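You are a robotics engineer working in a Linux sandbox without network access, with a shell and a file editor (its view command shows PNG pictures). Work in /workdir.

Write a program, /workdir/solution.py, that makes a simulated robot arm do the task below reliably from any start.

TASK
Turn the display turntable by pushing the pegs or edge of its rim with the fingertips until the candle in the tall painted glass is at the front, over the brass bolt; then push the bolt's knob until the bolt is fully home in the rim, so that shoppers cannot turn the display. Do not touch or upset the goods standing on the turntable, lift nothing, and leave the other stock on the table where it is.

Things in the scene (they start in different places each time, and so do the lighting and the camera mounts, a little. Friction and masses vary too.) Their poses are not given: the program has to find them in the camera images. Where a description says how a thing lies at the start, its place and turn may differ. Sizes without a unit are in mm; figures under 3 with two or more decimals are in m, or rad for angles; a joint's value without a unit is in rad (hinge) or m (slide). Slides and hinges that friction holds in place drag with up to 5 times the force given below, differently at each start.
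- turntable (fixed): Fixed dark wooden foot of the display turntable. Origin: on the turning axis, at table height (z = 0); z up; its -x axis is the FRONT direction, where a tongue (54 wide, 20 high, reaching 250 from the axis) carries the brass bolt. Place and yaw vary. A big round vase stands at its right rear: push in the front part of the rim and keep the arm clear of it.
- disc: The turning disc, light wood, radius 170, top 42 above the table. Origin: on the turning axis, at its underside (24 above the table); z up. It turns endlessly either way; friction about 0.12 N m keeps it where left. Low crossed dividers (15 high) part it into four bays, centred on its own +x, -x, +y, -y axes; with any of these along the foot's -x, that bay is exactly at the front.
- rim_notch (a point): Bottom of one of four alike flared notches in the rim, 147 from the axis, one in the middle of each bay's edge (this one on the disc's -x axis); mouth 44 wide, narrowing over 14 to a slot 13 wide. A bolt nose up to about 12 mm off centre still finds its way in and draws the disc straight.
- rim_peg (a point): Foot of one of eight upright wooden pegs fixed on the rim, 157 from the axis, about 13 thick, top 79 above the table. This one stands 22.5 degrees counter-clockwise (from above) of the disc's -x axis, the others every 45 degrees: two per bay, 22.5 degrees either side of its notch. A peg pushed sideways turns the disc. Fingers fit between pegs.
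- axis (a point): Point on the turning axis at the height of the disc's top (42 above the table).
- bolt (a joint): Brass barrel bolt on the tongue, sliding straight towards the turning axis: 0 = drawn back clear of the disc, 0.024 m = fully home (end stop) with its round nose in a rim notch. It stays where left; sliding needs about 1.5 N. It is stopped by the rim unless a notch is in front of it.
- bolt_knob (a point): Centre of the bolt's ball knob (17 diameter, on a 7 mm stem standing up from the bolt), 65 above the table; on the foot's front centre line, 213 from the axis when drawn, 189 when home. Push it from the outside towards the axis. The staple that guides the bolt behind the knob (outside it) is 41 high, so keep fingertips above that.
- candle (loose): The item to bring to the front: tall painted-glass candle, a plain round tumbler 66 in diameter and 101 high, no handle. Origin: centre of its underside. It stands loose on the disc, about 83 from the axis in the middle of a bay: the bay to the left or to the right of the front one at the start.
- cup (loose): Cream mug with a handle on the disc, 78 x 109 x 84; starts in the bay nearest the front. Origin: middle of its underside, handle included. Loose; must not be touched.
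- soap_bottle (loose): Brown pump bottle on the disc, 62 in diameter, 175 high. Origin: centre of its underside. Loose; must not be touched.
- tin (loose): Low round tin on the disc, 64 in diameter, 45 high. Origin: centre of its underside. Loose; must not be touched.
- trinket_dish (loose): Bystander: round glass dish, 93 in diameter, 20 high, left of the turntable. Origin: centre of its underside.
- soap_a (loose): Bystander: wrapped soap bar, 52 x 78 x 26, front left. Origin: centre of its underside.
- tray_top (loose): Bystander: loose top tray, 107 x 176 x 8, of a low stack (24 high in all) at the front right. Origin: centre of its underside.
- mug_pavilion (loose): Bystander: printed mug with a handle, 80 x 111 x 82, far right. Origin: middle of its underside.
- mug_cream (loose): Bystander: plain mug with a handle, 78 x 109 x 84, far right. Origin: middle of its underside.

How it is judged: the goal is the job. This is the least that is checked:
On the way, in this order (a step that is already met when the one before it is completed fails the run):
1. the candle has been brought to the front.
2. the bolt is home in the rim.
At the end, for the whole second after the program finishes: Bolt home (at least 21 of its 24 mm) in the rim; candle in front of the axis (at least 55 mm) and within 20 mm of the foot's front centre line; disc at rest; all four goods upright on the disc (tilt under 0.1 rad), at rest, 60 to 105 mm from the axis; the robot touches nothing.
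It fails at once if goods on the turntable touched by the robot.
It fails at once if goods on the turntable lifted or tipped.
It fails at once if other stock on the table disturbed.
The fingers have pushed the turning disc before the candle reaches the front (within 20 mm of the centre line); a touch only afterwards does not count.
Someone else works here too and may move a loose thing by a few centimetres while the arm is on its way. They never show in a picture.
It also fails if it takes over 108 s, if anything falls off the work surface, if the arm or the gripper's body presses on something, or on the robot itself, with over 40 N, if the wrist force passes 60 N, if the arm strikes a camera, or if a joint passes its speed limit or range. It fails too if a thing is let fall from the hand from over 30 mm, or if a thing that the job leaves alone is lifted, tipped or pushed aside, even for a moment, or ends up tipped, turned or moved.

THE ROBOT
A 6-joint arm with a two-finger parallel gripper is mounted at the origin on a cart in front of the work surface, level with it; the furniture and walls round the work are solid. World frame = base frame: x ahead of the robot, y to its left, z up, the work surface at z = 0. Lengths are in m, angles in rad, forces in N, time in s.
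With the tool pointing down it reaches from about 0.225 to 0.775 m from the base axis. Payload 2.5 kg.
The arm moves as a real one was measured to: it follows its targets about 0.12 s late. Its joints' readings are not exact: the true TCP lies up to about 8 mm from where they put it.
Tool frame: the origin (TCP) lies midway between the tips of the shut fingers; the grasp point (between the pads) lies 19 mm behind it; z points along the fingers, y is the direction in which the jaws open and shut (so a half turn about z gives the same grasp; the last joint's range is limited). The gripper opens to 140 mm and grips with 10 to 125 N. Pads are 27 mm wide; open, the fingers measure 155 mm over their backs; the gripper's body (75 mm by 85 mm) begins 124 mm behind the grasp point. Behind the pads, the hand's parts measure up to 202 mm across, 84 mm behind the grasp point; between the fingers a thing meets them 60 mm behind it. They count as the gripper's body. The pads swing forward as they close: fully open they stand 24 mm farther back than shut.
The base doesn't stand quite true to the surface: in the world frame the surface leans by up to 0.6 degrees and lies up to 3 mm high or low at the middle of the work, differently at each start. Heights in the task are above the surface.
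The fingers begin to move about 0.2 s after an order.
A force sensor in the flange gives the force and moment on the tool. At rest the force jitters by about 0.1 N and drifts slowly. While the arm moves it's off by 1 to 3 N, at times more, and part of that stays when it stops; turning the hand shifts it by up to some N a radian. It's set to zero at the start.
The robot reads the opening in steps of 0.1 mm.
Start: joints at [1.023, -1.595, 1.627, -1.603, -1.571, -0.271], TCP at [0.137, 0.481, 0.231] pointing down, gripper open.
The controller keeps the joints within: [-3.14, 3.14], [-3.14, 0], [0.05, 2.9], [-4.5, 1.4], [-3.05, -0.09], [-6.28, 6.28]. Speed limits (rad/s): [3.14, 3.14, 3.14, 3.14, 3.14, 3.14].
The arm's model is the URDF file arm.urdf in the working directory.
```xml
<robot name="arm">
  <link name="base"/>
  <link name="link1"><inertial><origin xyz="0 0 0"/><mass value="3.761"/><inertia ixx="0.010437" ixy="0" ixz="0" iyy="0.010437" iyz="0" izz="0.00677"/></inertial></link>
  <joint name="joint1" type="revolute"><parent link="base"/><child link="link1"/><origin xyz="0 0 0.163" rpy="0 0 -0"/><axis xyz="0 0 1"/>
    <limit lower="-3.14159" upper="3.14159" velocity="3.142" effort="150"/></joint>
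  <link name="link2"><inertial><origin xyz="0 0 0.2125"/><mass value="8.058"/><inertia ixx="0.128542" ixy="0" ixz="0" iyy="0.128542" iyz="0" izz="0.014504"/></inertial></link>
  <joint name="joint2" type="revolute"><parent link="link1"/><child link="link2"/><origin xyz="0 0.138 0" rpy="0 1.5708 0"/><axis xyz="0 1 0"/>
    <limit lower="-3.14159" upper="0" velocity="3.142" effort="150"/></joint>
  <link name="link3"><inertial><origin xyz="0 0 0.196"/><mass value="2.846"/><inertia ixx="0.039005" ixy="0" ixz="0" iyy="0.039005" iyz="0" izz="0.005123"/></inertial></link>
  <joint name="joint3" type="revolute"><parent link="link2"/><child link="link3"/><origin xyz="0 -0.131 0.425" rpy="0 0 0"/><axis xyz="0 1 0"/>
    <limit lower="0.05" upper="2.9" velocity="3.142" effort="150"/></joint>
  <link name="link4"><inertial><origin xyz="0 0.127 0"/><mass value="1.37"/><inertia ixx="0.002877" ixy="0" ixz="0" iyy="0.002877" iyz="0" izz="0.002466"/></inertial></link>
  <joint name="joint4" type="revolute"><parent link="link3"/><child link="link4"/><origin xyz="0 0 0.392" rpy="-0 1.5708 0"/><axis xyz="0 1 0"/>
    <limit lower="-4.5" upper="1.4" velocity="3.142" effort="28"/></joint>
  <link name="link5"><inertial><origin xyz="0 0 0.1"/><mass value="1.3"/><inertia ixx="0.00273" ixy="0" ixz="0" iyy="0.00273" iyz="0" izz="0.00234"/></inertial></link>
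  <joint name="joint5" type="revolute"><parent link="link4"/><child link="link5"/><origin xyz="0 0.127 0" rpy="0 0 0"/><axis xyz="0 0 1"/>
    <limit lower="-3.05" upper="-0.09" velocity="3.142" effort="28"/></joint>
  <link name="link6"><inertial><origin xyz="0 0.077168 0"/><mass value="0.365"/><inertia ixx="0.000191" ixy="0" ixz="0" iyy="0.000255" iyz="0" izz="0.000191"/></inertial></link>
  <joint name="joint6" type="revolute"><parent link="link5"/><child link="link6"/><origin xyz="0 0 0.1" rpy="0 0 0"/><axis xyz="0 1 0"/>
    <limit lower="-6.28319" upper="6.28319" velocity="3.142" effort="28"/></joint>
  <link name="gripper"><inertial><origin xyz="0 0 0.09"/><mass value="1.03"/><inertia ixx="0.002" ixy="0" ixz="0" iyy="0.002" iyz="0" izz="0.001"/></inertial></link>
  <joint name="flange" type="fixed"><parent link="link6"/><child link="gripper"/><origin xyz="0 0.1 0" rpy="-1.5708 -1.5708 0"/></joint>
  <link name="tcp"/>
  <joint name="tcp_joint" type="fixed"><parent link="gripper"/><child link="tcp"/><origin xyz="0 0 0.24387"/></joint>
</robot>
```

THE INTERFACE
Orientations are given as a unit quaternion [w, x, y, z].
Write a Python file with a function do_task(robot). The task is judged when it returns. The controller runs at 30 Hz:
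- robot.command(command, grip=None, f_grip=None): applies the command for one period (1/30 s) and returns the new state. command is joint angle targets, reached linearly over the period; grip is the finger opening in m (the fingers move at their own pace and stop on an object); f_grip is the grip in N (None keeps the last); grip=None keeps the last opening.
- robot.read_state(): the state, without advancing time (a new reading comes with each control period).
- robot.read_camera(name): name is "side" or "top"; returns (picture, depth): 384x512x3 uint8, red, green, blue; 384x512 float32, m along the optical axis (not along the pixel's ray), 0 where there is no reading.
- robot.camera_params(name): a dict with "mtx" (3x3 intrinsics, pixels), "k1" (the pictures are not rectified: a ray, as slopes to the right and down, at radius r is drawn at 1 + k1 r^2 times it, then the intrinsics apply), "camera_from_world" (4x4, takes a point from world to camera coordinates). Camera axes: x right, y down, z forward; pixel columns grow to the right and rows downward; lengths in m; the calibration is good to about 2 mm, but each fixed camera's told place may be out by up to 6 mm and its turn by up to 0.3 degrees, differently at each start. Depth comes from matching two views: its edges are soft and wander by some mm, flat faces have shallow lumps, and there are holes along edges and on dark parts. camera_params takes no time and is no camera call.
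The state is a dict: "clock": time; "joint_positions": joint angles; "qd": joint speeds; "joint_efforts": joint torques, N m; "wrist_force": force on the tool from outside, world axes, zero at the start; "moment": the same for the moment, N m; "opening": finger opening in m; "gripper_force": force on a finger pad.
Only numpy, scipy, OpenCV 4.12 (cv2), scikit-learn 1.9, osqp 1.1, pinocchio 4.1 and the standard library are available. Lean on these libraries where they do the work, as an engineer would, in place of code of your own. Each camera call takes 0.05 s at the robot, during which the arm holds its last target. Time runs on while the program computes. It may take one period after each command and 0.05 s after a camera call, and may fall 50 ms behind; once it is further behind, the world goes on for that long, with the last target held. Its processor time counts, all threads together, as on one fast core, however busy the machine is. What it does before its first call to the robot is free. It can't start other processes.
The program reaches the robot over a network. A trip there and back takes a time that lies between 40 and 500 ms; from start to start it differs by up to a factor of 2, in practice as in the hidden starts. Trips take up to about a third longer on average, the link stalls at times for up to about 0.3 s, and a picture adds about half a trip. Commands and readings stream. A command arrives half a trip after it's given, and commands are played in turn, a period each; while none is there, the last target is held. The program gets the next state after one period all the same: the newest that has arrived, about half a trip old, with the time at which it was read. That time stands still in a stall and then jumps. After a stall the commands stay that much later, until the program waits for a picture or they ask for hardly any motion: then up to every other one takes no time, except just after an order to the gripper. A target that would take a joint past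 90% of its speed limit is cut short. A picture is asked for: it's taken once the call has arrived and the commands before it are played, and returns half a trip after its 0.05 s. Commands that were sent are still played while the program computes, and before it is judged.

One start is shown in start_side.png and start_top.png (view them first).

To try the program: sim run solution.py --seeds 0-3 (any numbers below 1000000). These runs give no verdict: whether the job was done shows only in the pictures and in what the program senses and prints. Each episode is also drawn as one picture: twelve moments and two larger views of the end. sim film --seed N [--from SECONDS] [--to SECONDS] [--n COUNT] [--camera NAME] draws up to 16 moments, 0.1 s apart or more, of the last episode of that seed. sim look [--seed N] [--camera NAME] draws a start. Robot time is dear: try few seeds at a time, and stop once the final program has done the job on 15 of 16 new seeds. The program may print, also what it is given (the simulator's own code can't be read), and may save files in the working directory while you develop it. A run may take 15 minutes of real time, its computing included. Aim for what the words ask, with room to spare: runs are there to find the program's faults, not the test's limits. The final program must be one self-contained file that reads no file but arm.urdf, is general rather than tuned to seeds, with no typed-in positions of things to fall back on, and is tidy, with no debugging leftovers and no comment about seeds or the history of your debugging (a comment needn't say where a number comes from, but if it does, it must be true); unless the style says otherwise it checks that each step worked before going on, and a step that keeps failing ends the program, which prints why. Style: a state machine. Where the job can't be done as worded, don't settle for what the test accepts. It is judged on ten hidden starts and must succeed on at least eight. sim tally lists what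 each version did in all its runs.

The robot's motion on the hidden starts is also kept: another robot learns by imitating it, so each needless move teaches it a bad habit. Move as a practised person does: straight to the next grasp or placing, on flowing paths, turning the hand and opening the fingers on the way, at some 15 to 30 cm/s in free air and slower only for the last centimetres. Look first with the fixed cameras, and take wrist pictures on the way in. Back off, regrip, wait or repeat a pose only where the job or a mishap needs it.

View /workdir/start_side.png

View /workdir/start_top.png

```bash
cd /workdir; ls -la; sim --help; sim run --help; sim look --help; sim film --help; nproc; python3 -c "import matplotlib; print('mpl')"
```

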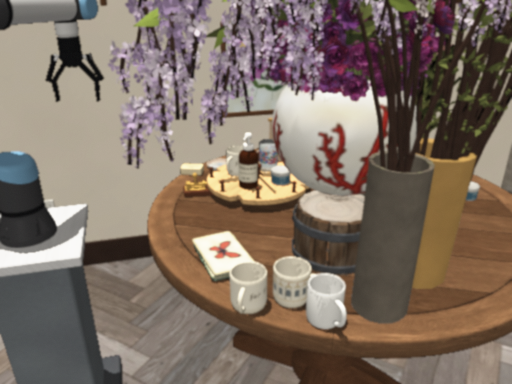

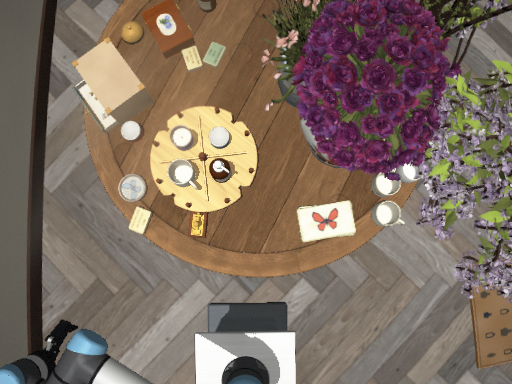

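```text
total 628
drwxr-xr-x  3 agent agent   4096 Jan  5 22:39 .
drwxr-xr-x 23 root  root    4096 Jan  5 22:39 ..
-rw-r--r--  1 agent agent   2854 Jan  1  1970 arm.urdf
drwxr-xr-x  2 agent agent   4096 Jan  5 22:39 pics
-rw-r--r--  1 agent agent 276433 Jan  1  1970 start_side.png
-rw-r--r--  1 agent agent 345851 Jan  1  1970 start_top.png
usage: sim [-h] {run,look,film,tally} ...

positional arguments:
  {run,look,film,tally}

options:
  -h, --help            show this help message and exit
usage: sim run [-h] [--seeds SEEDS] [--film] program

positional arguments:
  program

options:
  -h, --help     show this help message and exit
  --seeds SEEDS
  --film
usage: sim look [-h] [--seed SEED] [--camera CAMERA]

options:
  -h, --help       show this help message and exit
  --seed SEED
  --camera CAMERA
usage: sim film [-h] [--seed SEED] [--from START] [--to STOP] [--n N]
                [--camera CAMERA]

options:
  -h, --help       show this help message and exit
  --seed SEED
  --from START
  --to STOP
  --n N
  --camera CAMERA
4
Traceback (most recent call last):
  File "<string>", line 1, in <module>
    import matplotlib; print('mpl')
    ^^^^^^^^^^^^^^^^^
ModuleNotFoundError: No module named 'matplotlib'
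```

```bash
cd /workdir; mkdir -p data; cat > grab.py <<'E'
import numpy as np, time, os
def do_task(robot):
    d={}
    s=robot.read_state(); print(s)
    for c in ("top","side"):
        p=robot.camera_params(c)
        for k in p: d[c+"_"+k]=np.array(p[k])
        I=[];D=[]
        for i in range(3 if c=="top" else 2):
            a,b=robot.read_camera(c); I.append(a);D.append(b); print(robot.read_state()["clock"])
        d[c+"_I"]=np.array(I); d[c+"_D"]=np.array(D)
    n=int(abs(d["top_camera_from_world"][0,3])*1e7)
    print("saved",n)
    np.savez("data/g%d.npz"%n,**d)
E
sim run grab.py --seeds 0-5; ls data pics
```

```text
seed 0: ran (2.55 s)
  peaks (forces smoothed over 0.04 s; joint_speed as a share of its limit): {'wrist_N': 0.02, 'joint_speed': 0.0}
  printed:
    {'clock': 0.0, 'joint_positions': array([ 1.0227  , -1.5945  ,  1.6272  , -1.6035  , -1.5708  , -0.271308]), 'qd': array([ 0.00128427, -0.00068485, -0.00203987, -0.00121736, -0.00182646,
           -0.00025823]), 'joint_efforts': array([ 1.68432389e-02, -2.26532151e+01, -2.37188693e+01, -2.66401464e+00,
           -1.03111897e-02,  6.86617217e-03]), 'wrist_force': array([0., 0., 0.]), 'moment': array([-3.48337114e-05, -4.90121448e-04,  2.96479561e-04]), 'gripper_force': 0.0, 'opening': 0.139997}
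    0.175
    0.4167
    0.65
    0.9333
    1.1667
    saved 306624
seed 1: ran (2.58 s)
  peaks (forces smoothed over 0.04 s; joint_speed as a share of its limit): {'wrist_N': 0.04, 'joint_speed': 0.0}
  printed:
    {'clock': 0.0, 'joint_positions': array([ 1.0227  , -1.5945  ,  1.6272  , -1.6035  , -1.5708  , -0.271296]), 'qd': array([-0.00021577,  0.00059824, -0.00239991, -0.00023917,  0.00306639,
            0.00187944]), 'joint_efforts': array([-2.19420678e-01, -2.22671115e+01, -2.37321820e+01, -2.67936014e+00,
            1.43901280e-03,  1.60940467e-02]), 'wrist_force': array([0., 0., 0.]), 'moment': array([0.00568079, 0.00378697, 0.00214058]), 'gripper_force': 0.0, 'opening': 0.139997}
    0.1917
    0.425
    0.6667
    0.9167
    1.2167
    saved 342760
seed 2: ran (2.59 s)
  peaks (forces smoothed over 0.04 s; joint_speed as a share of its limit): {'wrist_N': 0.03, 'joint_speed': 0.0}
  printed:
    {'clock': 0.0, 'joint_positions': array([ 1.0227  , -1.5945  ,  1.6272  , -1.6035  , -1.5708  , -0.271296]), 'qd': array([-0.00082132, -0.00106986,  0.00195245,  0.00120511,  0.00171128,
           -0.00201292]), 'joint_efforts': array([ 7.13579292e-02, -2.27864288e+01, -2.37147241e+01, -2.66029063e+00,
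           -7.21393705e-03, -1.24931660e-02]), 'wrist_force': array([0., 0., 0.]), 'moment': array([-8.72065146e-05,  8.25294135e-04,  6.22348903e-04]), 'gripper_force': 0.0, 'opening': 0.139997}
    0.25
    0.4917
    0.725
    0.9917
    1.225
    saved 226372
seed 3: ran (2.95 s)
  peaks (forces smoothed over 0.04 s; joint_speed as a share of its limit): {'wrist_N': 0.02, 'joint_speed': 0.0}
  printed:
    {'clock': 0.0, 'joint_positions': array([ 1.0227  , -1.5945  ,  1.6272  , -1.6035  , -1.570788, -0.271296]), 'qd': array([-0.00119517,  0.00136925, -0.00012015,  0.0016316 , -0.00084648,
           -0.00137764]), 'joint_efforts': array([ 2.77373692e-01, -2.28462938e+01, -2.37159401e+01, -2.63935418e+00,
            1.85418414e-02, -2.41482663e-03]), 'wrist_force': array([0., 0., 0.]), 'moment': array([-0.00447217,  0.00070046,  0.00340925]), 'gripper_force': 0.0, 'opening': 0.139997}
    0.2417
    0.55
    0.8417
    1.2167
    1.5667
    saved 350227
seed 4: ran (2.97 s)
  peaks (forces smoothed over 0.04 s; joint_speed as a share of its limit): {'wrist_N': 0.02, 'joint_speed': 0.0}
  printed:
    {'clock': 0.0, 'joint_positions': array([ 1.0227  , -1.5945  ,  1.6272  , -1.6035  , -1.5708  , -0.271296]), 'qd': array([-0.00014854,  0.00075874, -0.00073751, -0.00134884, -0.00123103,
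            0.00049284]), 'joint_efforts': array([-1.61082534e-01, -2.23056155e+01, -2.37450785e+01, -2.67493325e+00,
           -2.62411467e-02, -9.52979215e-03]), 'wrist_force': array([0., 0., 0.]), 'moment': array([ 0.00079333, -0.00148379,  0.00694339]), 'gripper_force': 0.0, 'opening': 0.139997}
    0.2417
    0.625
    0.925
    1.225
    1.5833
    saved 305963
seed 5: ran (2.68 s)
  peaks (forces smoothed over 0.04 s; joint_speed as a share of its limit): {'wrist_N': 0.03, 'joint_speed': 0.0}
  printed:
    {'clock': 0.0, 'joint_positions': array([ 1.0227  , -1.5945  ,  1.6272  , -1.6035  , -1.5708  , -0.271308]), 'qd': array([ 4.69254270e-04,  2.63052963e-03, -1.17521925e-03, -2.22999004e-03,
            4.80816167e-04,  9.57292440e-05]), 'joint_efforts': array([ 1.95513879e-02, -2.28478912e+01, -2.37348449e+01, -2.64445031e+00,
           -3.22699866e-02,  8.08708799e-03]), 'wrist_force': array([0., 0., 0.]), 'moment': array([-0.00668226, -0.00235022, -0.00057009]), 'gripper_force': 0.0, 'opening': 0.139997}
    0.1167
    0.5417
    0.7917
    1.05
    1.3
    saved 325372
6 run
data:
g226372.npz
g305963.npz
g306624.npz
g325372.npz
g342760.npz
g350227.npz

pics:
```

```bash
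cd /workdir/data; i=0; for n in 306624 342760 226372 350227 305963 325372; do mv g$n.npz s$i.npz; i=$((i+1)); done; cd ..; cat > v1.py <<'E'
import numpy as np, cv2
np.set_printoptions(precision=4,suppress=True)
rows=[];rs=[]
for s in range(6):
    d=np.load(f"data/s{s}.npz")
    if s<2:
      for c in("top","side"):
        print(d[c+"_mtx"],d[c+"_k1"]);print(np.linalg.inv(d[c+"_camera_from_world"]))
    I=d["top_I"][0][85:255,125:295]
    rows.append(cv2.resize(I,None,fx=3.5,fy=3.5,interpolation=cv2.INTER_CUBIC))
    rs.append(cv2.resize(d["side_I"][0][110:240,160:330],None,fx=3.5,fy=3.5,interpolation=cv2.INTER_CUBIC))
cv2.imwrite("a.png",np.vstack([np.hstack(rows[:3]),np.hstack(rows[3:])])[...,::-1])
cv2.imwrite("b.png",np.vstack([np.hstack(rs[:3]),np.hstack(rs[3:])])[...,::-1])
E
python3 v1.py
```

View /workdir/a.png

View /workdir/b.png

```text
[[496.3407   0.     257.3959]
 [  0.     496.3407 187.5357]
 [  0.       0.       1.    ]] -0.1920391872310375
[[ 0.0027 -0.9931  0.1171  0.4449]
 [-1.     -0.0022  0.0041 -0.0356]
 [-0.0038 -0.1171 -0.9931  1.5791]
 [ 0.      0.      0.      1.    ]]
[[449.9034   0.     250.3025]
 [  0.     449.9034 196.358 ]
 [  0.       0.       1.    ]] -0.05687342969357575
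[[ 0.9642 -0.1309  0.2308  0.303 ]
 [-0.2643 -0.3981  0.8785 -1.2049]
 [-0.0231 -0.908  -0.4184  0.621 ]
 [ 0.      0.      0.      1.    ]]
[[496.3407   0.     257.3959]
 [  0.     496.3407 187.5357]
 [  0.       0.       1.    ]] -0.1920391872310375
[[-0.0192 -0.996   0.0878  0.4574]
 [-0.9998  0.0188 -0.0058 -0.0366]
 [ 0.0041 -0.0879 -0.9961  1.5731]
 [ 0.      0.      0.      1.    ]]
[[449.9034   0.     250.3025]
 [  0.     449.9034 196.358 ]
 [  0.       0.       1.    ]] -0.05687342969357575
[[ 0.9682 -0.1293  0.2143  0.3259]
 [-0.2496 -0.4376  0.8638 -1.1961]
 [-0.0179 -0.8898 -0.456   0.6508]
 [ 0.      0.      0.      1.    ]]
```

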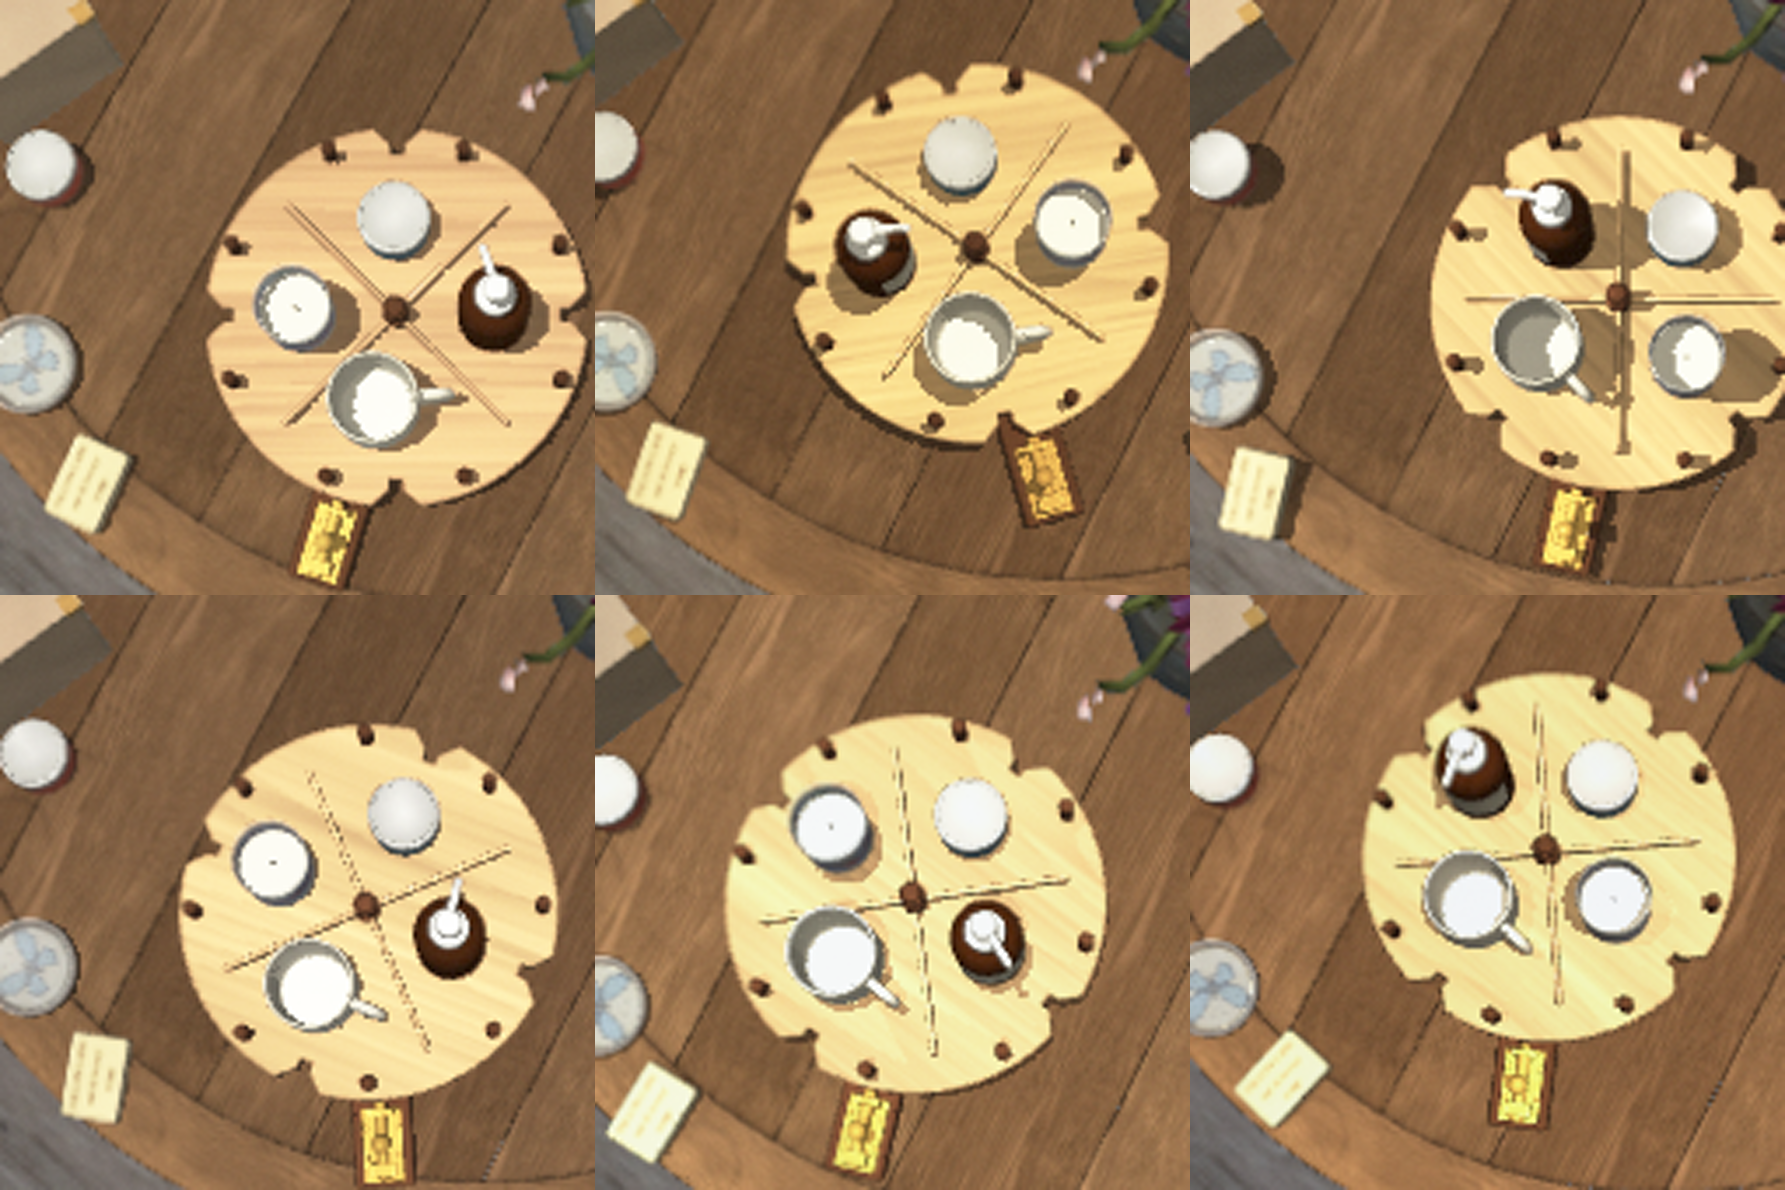

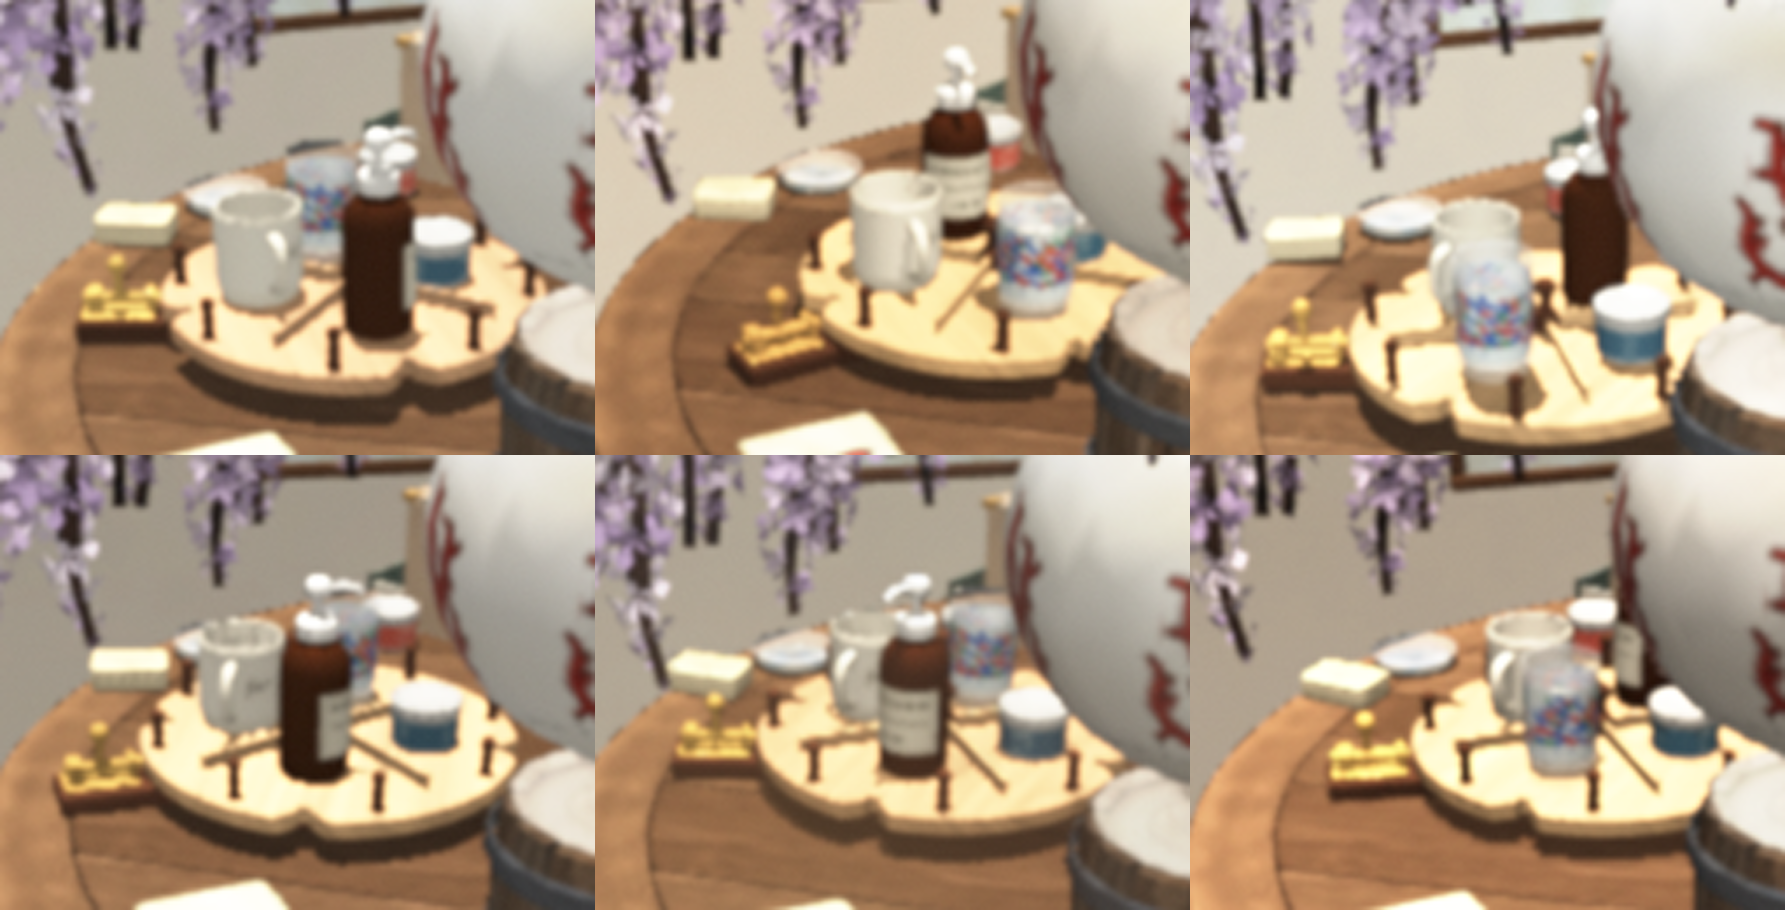

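```bash
cd /workdir; cat > v2.py <<'E'
import numpy as np, cv2
np.set_printoptions(precision=4,suppress=True)
def cloud(d,c,i=0):
    K=d[c+"_mtx"];k1=float(d[c+"_k1"]);T=np.linalg.inv(d[c+"_camera_from_world"])
    u,v=np.meshgrid(np.arange(512.),np.arange(384.))
    r=cv2.undistortPointsIter(np.stack([u,v],-1).reshape(-1,1,2),K,np.array([k1,0,0,0]),None,None,(3,30,1e-9)).reshape(384,512,2)
    D=d[c+"_D"][i]
    P=np.dstack([r*D[...,None],D])@T[:3,:3].T+T[:3,3]
    P[D==0]=np.nan
    return P
if __name__=="__main__":
  rows=[]
  for s in range(6):
    d=np.load(f"data/s{s}.npz")
    P=cloud(d,"top")
    Z=P[85:255,135:305,2]
    im=cv2.applyColorMap(np.clip((np.nan_to_num(Z)+.02)/.24*255,0,255).astype(np.uint8),cv2.COLORMAP_TURBO); im[np.isnan(Z)]=0
    rows.append(cv2.resize(im,None,fx=3.5,fy=3.5,interpolation=cv2.INTER_NEAREST))
    t=P[170:240,265:295,2]; print(np.nanmedian(t),np.nanstd(t), np.nanstd((P-cloud(d,"top",1))[170:240,265:295,2]))
  cv2.imwrite("a.png",np.vstack([np.hstack(rows[:3]),np.hstack(rows[3:])]))
  d=np.load("data/s0.npz")
  A=np.zeros((900,900,3),np.uint8);B=A.copy()
  for c in("top","side"):
    P=cloud(d,c).reshape(-1,3);C=d[c+"_I"][0].reshape(-1,3)[:,::-1]
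    m=(P[:,2]>-.02)&(abs(P[:,1])<.74)&(P[:,0]>-.19)&(P[:,0]<1.29)&(P[:,2]<1.3);P=P[m];C=C[m]
    for i in np.argsort(P[:,2]):
        p=P[i];col=tuple(map(int,C[i]))
        cv2.circle(A,(int(450-p[1]*600),int(780-p[0]*600)),1,col,-1)
        if p[1]>-.35: cv2.circle(B,(int(120+p[0]*600),int(850-p[2]*600)),1,col,-1)
  for k in range(0,900,60):
    for X in(A,B): X[:,(k+(30 if X is A else 0))%900]=90; X[(k+(0 if X is A else 10))%900]=90
  cv2.imwrite("b.png",np.hstack([A,B]))
E
python3 v2.py
```

View /workdir/a.png

View /workdir/b.png

```text
0.020929841962999518 0.039052890840960044 0.007105224707773487
-0.00031838593325173026 0.016816116930079752 0.005587416975856559
0.03817183135919455 0.0335657816516474 0.006041633420514655
0.001808205447354938 0.01976467969686033 0.006752062960899297
-0.003655910312488908 0.011778737784906682 0.0063665833972263546
0.0024270219206876664 0.014525583653654186 0.0064819525977584625
```

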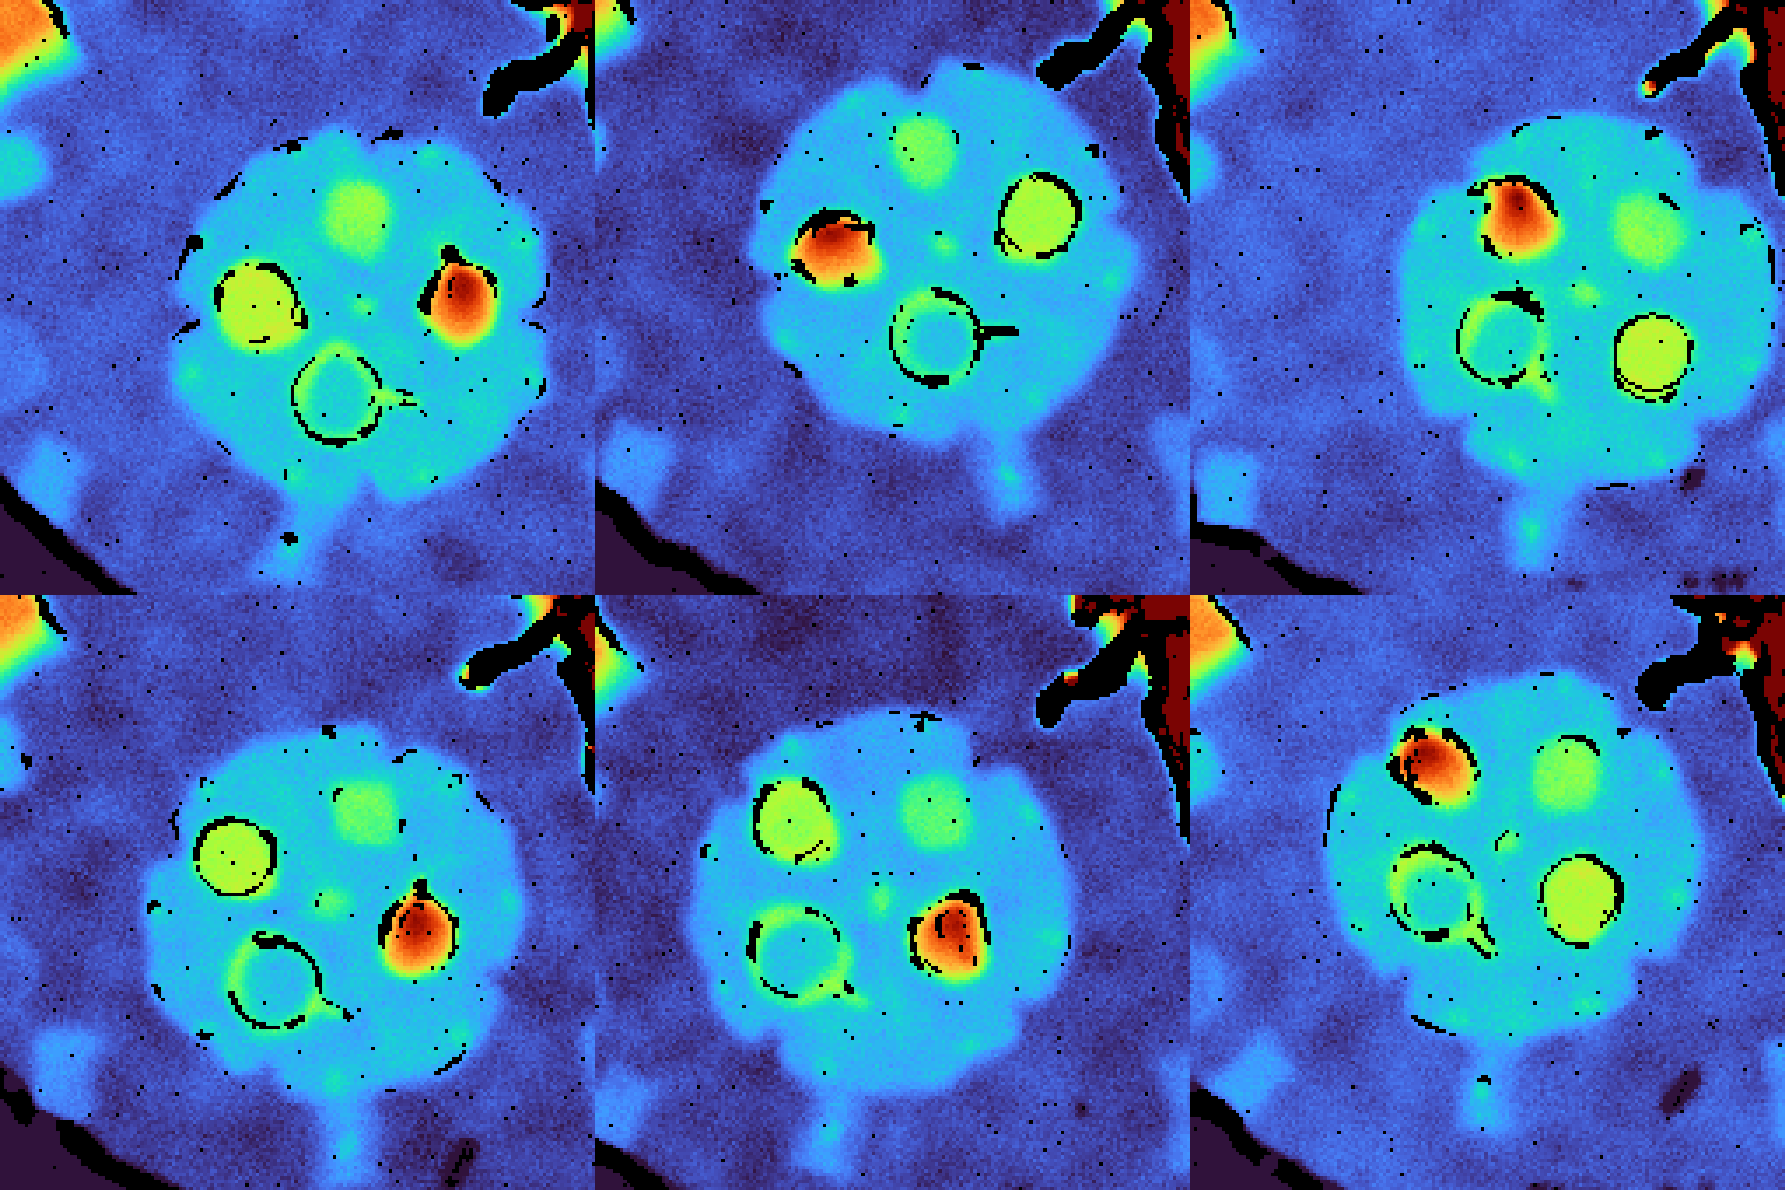

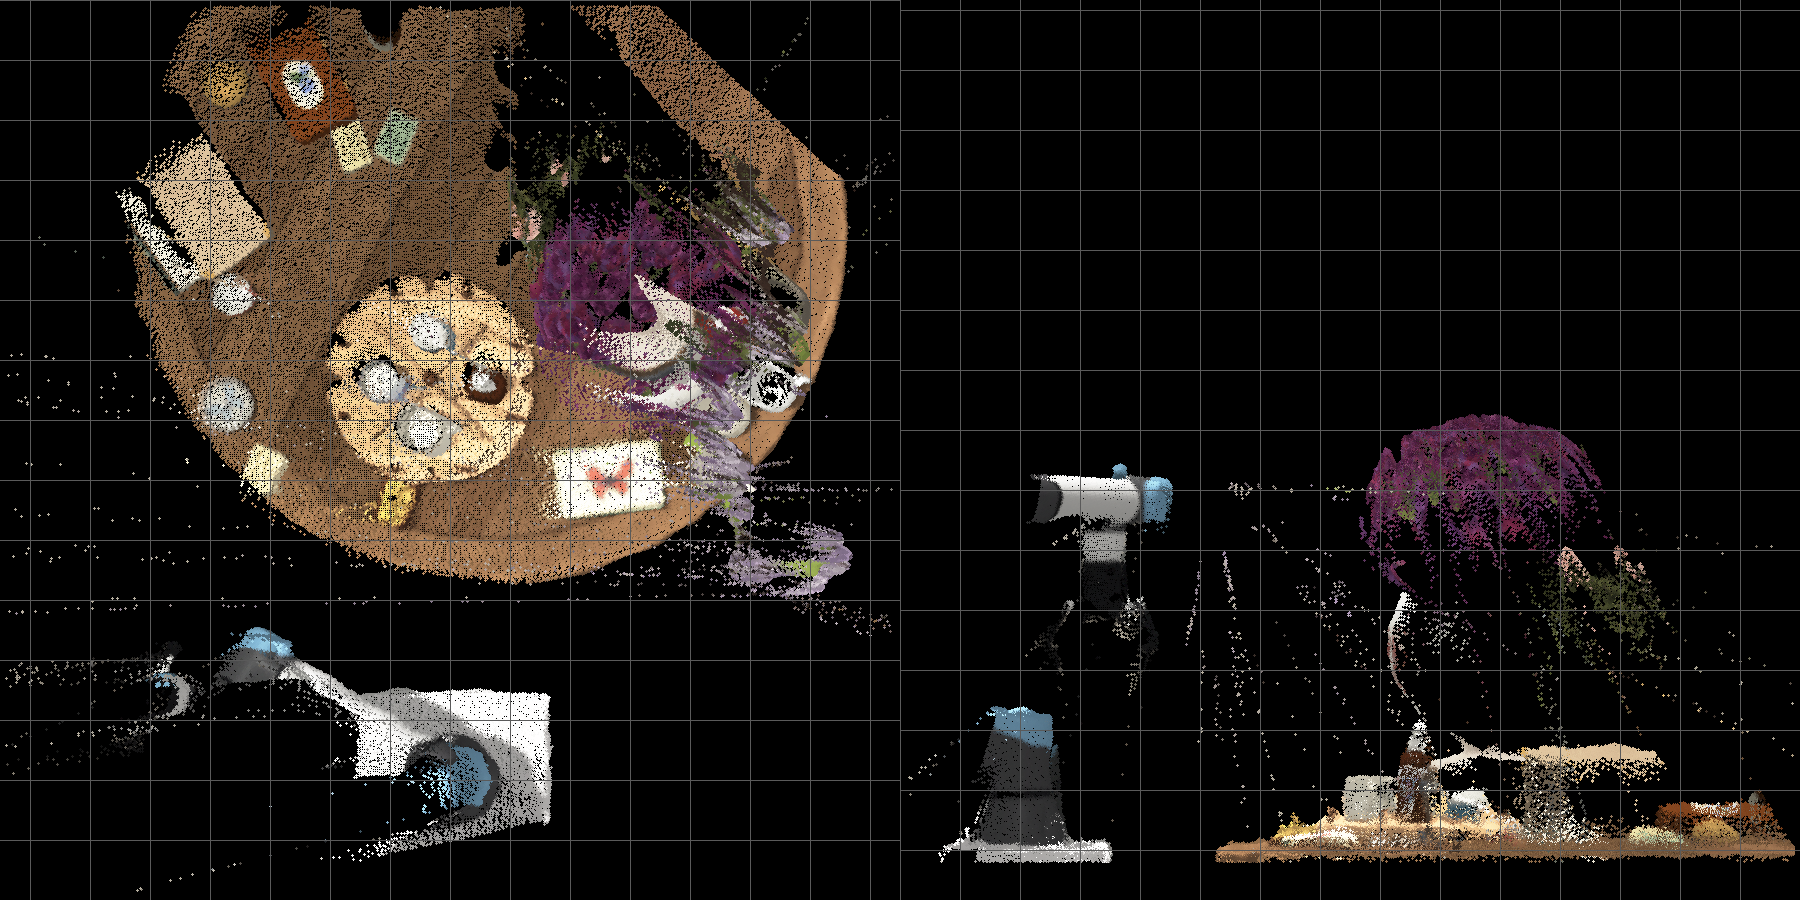

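```bash
cd /workdir; cat > p1.py <<'E'
"""Turn the display turntable until the candle is at the front, then push the bolt home.

The top camera finds the disc, its pegs, the bolt and the goods. The shut fingers push one peg
along its circle in a single sweep, then swing behind the knob and push it to its end stop.
The camera also sights the fingertips, which cancels the errors of its mount and of the arm.
"""
from dataclasses import dataclass
from enum import Enum, auto

import cv2
import numpy as np
import pinocchio as pin
from scipy import ndimage
from scipy.interpolate import BPoly
from scipy.optimize import least_squares, linear_sum_assignment
from scipy.spatial.transform import Rotation, Slerp

PERIOD = 1 / 30
UP = np.array([0.0, 0.0, 1.0])

# Turntable: radii from its axis, heights above the table (m).
DISC_R, DISC_Z = 0.170, 0.042
PEG_R, PEG_HALF, PEG_HEAD_Z = 0.157, 0.0065, 0.072
PEG_ANGLES = np.radians(22.5 + 45 * np.arange(8))
BAY_ANGLES = np.radians(90.0 * np.arange(4))
PLATE_Z, PLATE_HALF = 0.024, 0.020
KNOB_DRAWN_R, KNOB_HOME_R, KNOB_HALF, KNOB_Z = 0.213, 0.189, 0.0085, 0.065
# Height above the disc of what the camera sees in the middle of each of the goods.
MIDDLE_HEIGHTS = {"cup": 0.005, "tin": 0.045, "candle": 0.080, "soap_bottle": 0.160}

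# Half sizes of the shut fingertips (m).
TIP_HALF_WIDTH, TIP_HALF_THICK = 0.0135, 0.0075


class StepFailed(Exception):
    """A step did not work; the message says why."""


def wrap(angle):
    return (angle + np.pi) % (2 * np.pi) - np.pi


def radial(angle):
    """Level unit vector(s) at the given world bearing."""
    return np.stack([np.cos(angle), np.sin(angle), np.zeros_like(angle)], axis=-1)


def tangent(angle):
    return radial(angle + np.pi / 2)


def bearing(vector):
    return np.arctan2(vector[..., 1], vector[..., 0])


def grid(origin, angle, along, across):
    """Level grid of points: first index along the bearing `angle`, second across it."""
    return origin + along[:, None, None] * radial(angle) + across[None, :, None] * tangent(angle)


# ---------------------------------------------------------------------------- perception

class View:
    """One picture of the top camera, sampled at world points."""

    def __init__(self, robot):
        picture, self.depth = robot.read_camera("top")
        self.picture = picture.astype(np.float32)
        params = robot.camera_params("top")
        self.mtx, self.k1 = np.asarray(params["mtx"]), float(params["k1"])
        pose = np.asarray(params["camera_from_world"])
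        self.rotation, self.shift = pose[:3, :3], pose[:3, 3]
        self.eye = -self.rotation.T @ self.shift

    def _sample(self, image, points, interpolation):
        local = points @ self.rotation.T + self.shift
        slopes = local[..., :2] / local[..., 2:]
        slopes *= 1 + self.k1 * np.sum(slopes ** 2, axis=-1, keepdims=True)
        pixels = (slopes @ self.mtx[:2, :2].T + self.mtx[:2, 2]).astype(np.float32)
        return cv2.remap(image, pixels, None, interpolation), local[..., 2]

    def colour(self, points):
        """Colour seen along the rays through a 2-D array of points."""
        return self._sample(self.picture, points, cv2.INTER_LINEAR)[0]

    def surface(self, points):
        """Where the rays through a 2-D array of points meet the scene (NaN if unknown)."""
        depth, distance = self._sample(self.depth, points, cv2.INTER_NEAREST)
        scale = np.where(depth > 0, depth / distance, np.nan)
        return self.eye + (points - self.eye) * scale[..., None]


def find_disc(view):
    """Centre of the disc's top: a light, raised circle within reach, refined on its edge."""
    step = 0.006
    points = grid(DISC_Z * UP, 0.0, np.arange(0.2, 1.1, step), np.arange(-0.6, 0.6, step))
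    height = view.surface(points)[..., 2]
    red = view.colour(points)[..., 0]
    table_red = np.median(red[np.abs(height) < 0.015])
    mask = (height > 0.022) & (height < 0.25) & (red > 1.2 * table_red)
    radius = np.hypot(*np.mgrid[-34:35, -34:35]) * step
    inside, ring = radius < DISC_R, (radius > DISC_R) & (radius < 0.2)
    score = cv2.filter2D(mask.astype(np.float32), -1, inside / inside.sum() - ring / ring.sum(),
                         borderType=cv2.BORDER_CONSTANT)
    if score.max() < 0.4:
        raise StepFailed("the turntable's disc is not in view")
    centre = points[np.unravel_index(score.argmax(), score.shape)]

    spokes = radial(np.radians(np.arange(0.0, 360, 2)))
    radii = DISC_R + np.arange(-0.016, 0.016, 0.0005)
    red = view.colour(centre + spokes[:, None] * radii[:, None])[..., 0]
    slope = ndimage.gaussian_filter1d(red, 3, axis=1, order=1)
    edge = spokes[:, :2] * radii[slope.argmin(axis=1), None]
    fit = least_squares(lambda c: np.linalg.norm(edge - c[:2], axis=1) - c[2], [0, 0, DISC_R],
                        loss="cauchy", f_scale=0.001)
    if abs(fit.x[2] - DISC_R) > 0.006:
        raise StepFailed("the round thing found is not of the disc's size")
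    return centre + [fit.x[0], fit.x[1], 0]


def ring_colour(view, centre, radii, height, angles):
    """Colours on circles round the axis, indexed [angle, radius]."""
    origin = np.array([centre[0], centre[1], height])
    return view.colour(origin + radial(angles)[:, None] * np.asarray(radii)[:, None])


def find_front(view, centre):
    """Bearing from the axis of the bolt's brass plate."""
    angles = np.radians(np.arange(0.0, 360, 0.5))
    colour = ring_colour(view, centre, np.arange(0.185, 0.24, 0.003), PLATE_Z, angles)
    share = ndimage.uniform_filter1d(is_brass(colour).mean(axis=1), 21, mode="wrap")
    if share.max() < 0.35:
        raise StepFailed("the brass bolt is not in view")
    rough = angles[share.argmax()]

    along, across = np.arange(0.185, 0.24, 0.002), np.arange(-0.03, 0.0301, 0.0005)
    colour = view.colour(grid(centre + (PLATE_Z - DISC_Z) * UP, rough, along, across))
    green = np.percentile(colour[..., 1], 70, axis=0)
    slope = ndimage.gaussian_filter1d(np.log(green + 10), 3, order=1)
    outer = np.abs(np.abs(across) - PLATE_HALF) < 0.007
    low = across[np.argmax(slope * (outer & (across < 0)))]
    high = across[np.argmin(slope * (outer & (across > 0)))]
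    return rough + (low + high) / 2 / along.mean()


def is_brass(colour):
    red, green, blue = np.moveaxis(colour, -1, 0)
    return (green > 0.68 * red) & (blue < 0.55 * green) & (green - blue > 50)


def find_notch(view, centre):
    """Rough bearing of one of the four notches: they and the pegs are dark on the light rim."""
    angles = np.radians(np.arange(360.0))
    red = ring_colour(view, centre, [0.163, 0.166], DISC_Z, angles)[..., 0].mean(axis=1)
    notches = ndimage.uniform_filter1d(red.reshape(4, 90).mean(axis=0), 9, mode="wrap")
    return angles[notches.argmin()]


def measure_turn(view, centre, guess):
    """Bearing of the bay that is near `guess`, from the pegs that the arm leaves in view."""
    offsets = np.radians(np.arange(-22.5, 22.5, 0.25))
    angles = (guess + PEG_ANGLES[:, None] + offsets).ravel()
    red = ring_colour(view, centre, PEG_R + np.array([-0.003, 0, 0.003]), PEG_HEAD_Z - 0.005, angles)
    red = np.log(red[..., 0].mean(axis=1) + 10)
    darkness = ndimage.black_tophat(red, 41, mode="wrap").reshape(8, -1)
    smooth = ndimage.uniform_filter1d(darkness, 17, axis=1, mode="wrap")
    # Notches are dark too, but only pegs show in both the even and the odd sectors.
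    peak = np.minimum(smooth[0::2].sum(axis=0), smooth[1::2].sum(axis=0)).argmax()
    near = np.abs(offsets - offsets[peak]) < np.radians(5)
    found = []
    for profile in darkness[smooth[:, peak] > 0.35]:
        weight = np.clip(profile[near] - 0.5 * profile[near].max(), 0, 0.25 * profile[near].max())
        found.append(np.average(offsets[near], weights=weight))
    agreeing = [angle for angle in found if abs(angle - np.median(found)) < np.radians(1.2)]
    if len(agreeing) < 3:
        raise StepFailed("too few pegs are in view to measure the disc's turn")
    return guess + np.mean(agreeing)


def find_goods(view, centre, notch):
    """Name -> (bearing of its bay, place on the disc), told apart by the height in the middle."""
    span = np.arange(-0.18, 0.18, 0.003)
    cloud = view.surface(grid(centre, 0.0, span, span)).reshape(-1, 3) - centre
    radius = np.hypot(cloud[:, 0], cloud[:, 1])
    cloud[:, 2] -= np.median(cloud[(radius > 0.13) & (radius < 0.16), 2])
    cloud = cloud[(radius > 0.025) & (radius < 0.145)]
    places, heights = [], []
    for bay in notch + BAY_ANGLES:
        raised = cloud[(np.abs(wrap(bearing(cloud) - bay)) < np.pi / 4) & (cloud[:, 2] > 0.028), :2]
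        if len(raised) < 20:
            raise StepFailed("a bay of the turntable looks empty")
        place = raised.mean(axis=0)
        nearest = np.argsort(np.linalg.norm(cloud[:, :2] - place, axis=1))[:100]
        places.append(centre + np.append(place, 0))
        heights.append(np.median(cloud[nearest, 2]))
    misfit = np.abs(np.subtract.outer(list(MIDDLE_HEIGHTS.values()), heights))
    bays = linear_sum_assignment(misfit ** 2)[1]
    print(np.array(heights)[bays])
    return {name: (notch + BAY_ANGLES[i], places[i]) for name, i in zip(MIDDLE_HEIGHTS, bays)}
E
cat > t1.py <<'E'
from p1 import *
import time
np.set_printoptions(precision=4,suppress=True)
class R:
    def __init__(s,d,i): s.I=d["top_I"][i];s.D=d["top_D"][i];s.p={k:d["top_"+k] for k in("mtx","k1","camera_from_world")}
    def read_camera(s,n): return s.I,s.D
    def camera_params(s,n): return s.p
rows=[]
for s in range(6):
  d=np.load(f"data/s{s}.npz")
  for i in range(2):
    r=R(d,i);t=time.process_time();v=View(r);c=find_disc(v);f=find_front(v,c);n0=find_notch(v,c);n=measure_turn(v,c,n0);g=find_goods(v,c,n)
    print(s,c,np.degrees([f,n0,n,wrap(g["candle"][0]-f)]),[(k,round(1e3*(p-c)@radial(b)),round(1e3*(p-c)@tangent(b))) for k,(b,p) in g.items()],round(time.process_time()-t,3))
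  sp=np.arange(-.27,.27,.0009)
  im=v.colour(grid(c,f,sp,sp)).astype(np.uint8)[...,::-1].copy()
  def px(p):
    p=v.eye+(p-v.eye)*(DISC_Z-v.eye[2])/(p[2]-v.eye[2])-c
    return int(round((p@tangent(f)+.27)/.0009)),int(round((p@radial(f)+.27)/.0009))
  cv2.circle(im,px(c),189,(0,255,0),1)
  for a in n+PEG_ANGLES: cv2.circle(im,px(c+PEG_R*radial(a)+.03*UP),8,(255,255,0),1)
  for o in(-.02,.02): cv2.line(im,px(c+.17*radial(f)+o*tangent(f)-.018*UP),px(c+.25*radial(f)+o*tangent(f)-.018*UP),(255,0,0))
  cv2.circle(im,px(c+.213*radial(f)+.023*UP),9,(255,0,0),1)
  cv2.circle(im,px(g["candle"][1]+.1*UP),36,(0,0,255),1)
  rows.append(im)
cv2.imwrite("a.png",np.vstack([np.hstack(rows[:3]),np.hstack(rows[3:])]))
E
python3 t1.py
```

View /workdir/a.png

```text
[0.0073 0.0484 0.0628 0.1461]
0 [0.6674 0.0326 0.042 ] [163.2027   0.       0.329  -72.8737] [('cup', 69, -11), ('tin', 81, 2), ('candle', 86, 4), ('soap_bottle', 88, -8)] 0.044
[0.0119 0.046  0.0624 0.1435]
0 [0.6673 0.0328 0.042 ] [163.2703   0.       0.1616 -73.1087] [('cup', 70, -7), ('tin', 82, 3), ('candle', 86, 5), ('soap_bottle', 83, -6)] 0.031
[0.0104 0.0465 0.0606 0.1379]
1 [0.6918 0.0265 0.042 ] [195.3649   9.       8.6944  83.3295] [('cup', 68, -24), ('tin', 84, 1), ('candle', 85, 4), ('soap_bottle', 85, 6)] 0.029
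[0.0084 0.0419 0.06   0.1495]
1 [0.6919 0.0265 0.042 ] [195.3649   9.       8.6964  83.3316] [('cup', 67, -13), ('tin', 84, -3), ('candle', 87, 6), ('soap_bottle', 85, 4)] 0.03
[0.0079 0.043  0.0599 0.144 ]
2 [ 0.6664 -0.0095  0.042 ] [166.      43.      42.6869  56.6869] [('cup', 80, -14), ('tin', 79, 0), ('candle', 85, 3), ('soap_bottle', 74, 1)] 0.028
[0.0076 0.0391 0.0609 0.1492]
2 [ 0.6663 -0.0095  0.042 ] [165.9324  43.      42.6832  56.7508] [('cup', 81, -16), ('tin', 83, 3), ('candle', 86, 2), ('soap_bottle', 73, 1)] 0.031
[0.0031 0.0428 0.0633 0.1537]
3 [0.6482 0.0444 0.042 ] [ 183.       68.       67.5439 -115.4561] [('cup', 87, -24), ('tin', 88, 2), ('candle', 88, -2), ('soap_bottle', 87, -8)] 0.03
[0.0036 0.0408 0.0645 0.1562]
3 [0.6482 0.0444 0.042 ] [ 183.       68.       67.5465 -115.4535] [('cup', 88, -20), ('tin', 90, 0), ('candle', 88, -3), ('soap_bottle', 85, -9)] 0.033
[0.0111 0.0424 0.0576 0.1438]
4 [0.6827 0.0768 0.042 ] [ 165.2973   51.       50.9589 -114.3384] [('cup', 82, -14), ('tin', 88, 3), ('candle', 89, -4), ('soap_bottle', 84, 1)] 0.032
[0.0113 0.0381 0.0584 0.1531]
4 [0.6827 0.0768 0.042 ] [ 165.2973   51.       50.9551 -114.3422] [('cup', 81, -14), ('tin', 83, 4), ('candle', 88, -3), ('soap_bottle', 84, 1)] 0.03
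[0.0063 0.0465 0.0608 0.1487]
5 [0.7106 0.0503 0.042 ] [172.3649  48.      48.6812  56.3164] [('cup', 75, -20), ('tin', 81, 3), ('candle', 80, 0), ('soap_bottle', 78, -3)] 0.034
[0.005  0.0422 0.0586 0.1462]
5 [0.7105 0.0503 0.042 ] [172.3649  48.      48.6819  56.317 ] [('cup', 75, -21), ('tin', 82, 1), ('candle', 78, 0), ('soap_bottle', 75, -1)] 0.03
```

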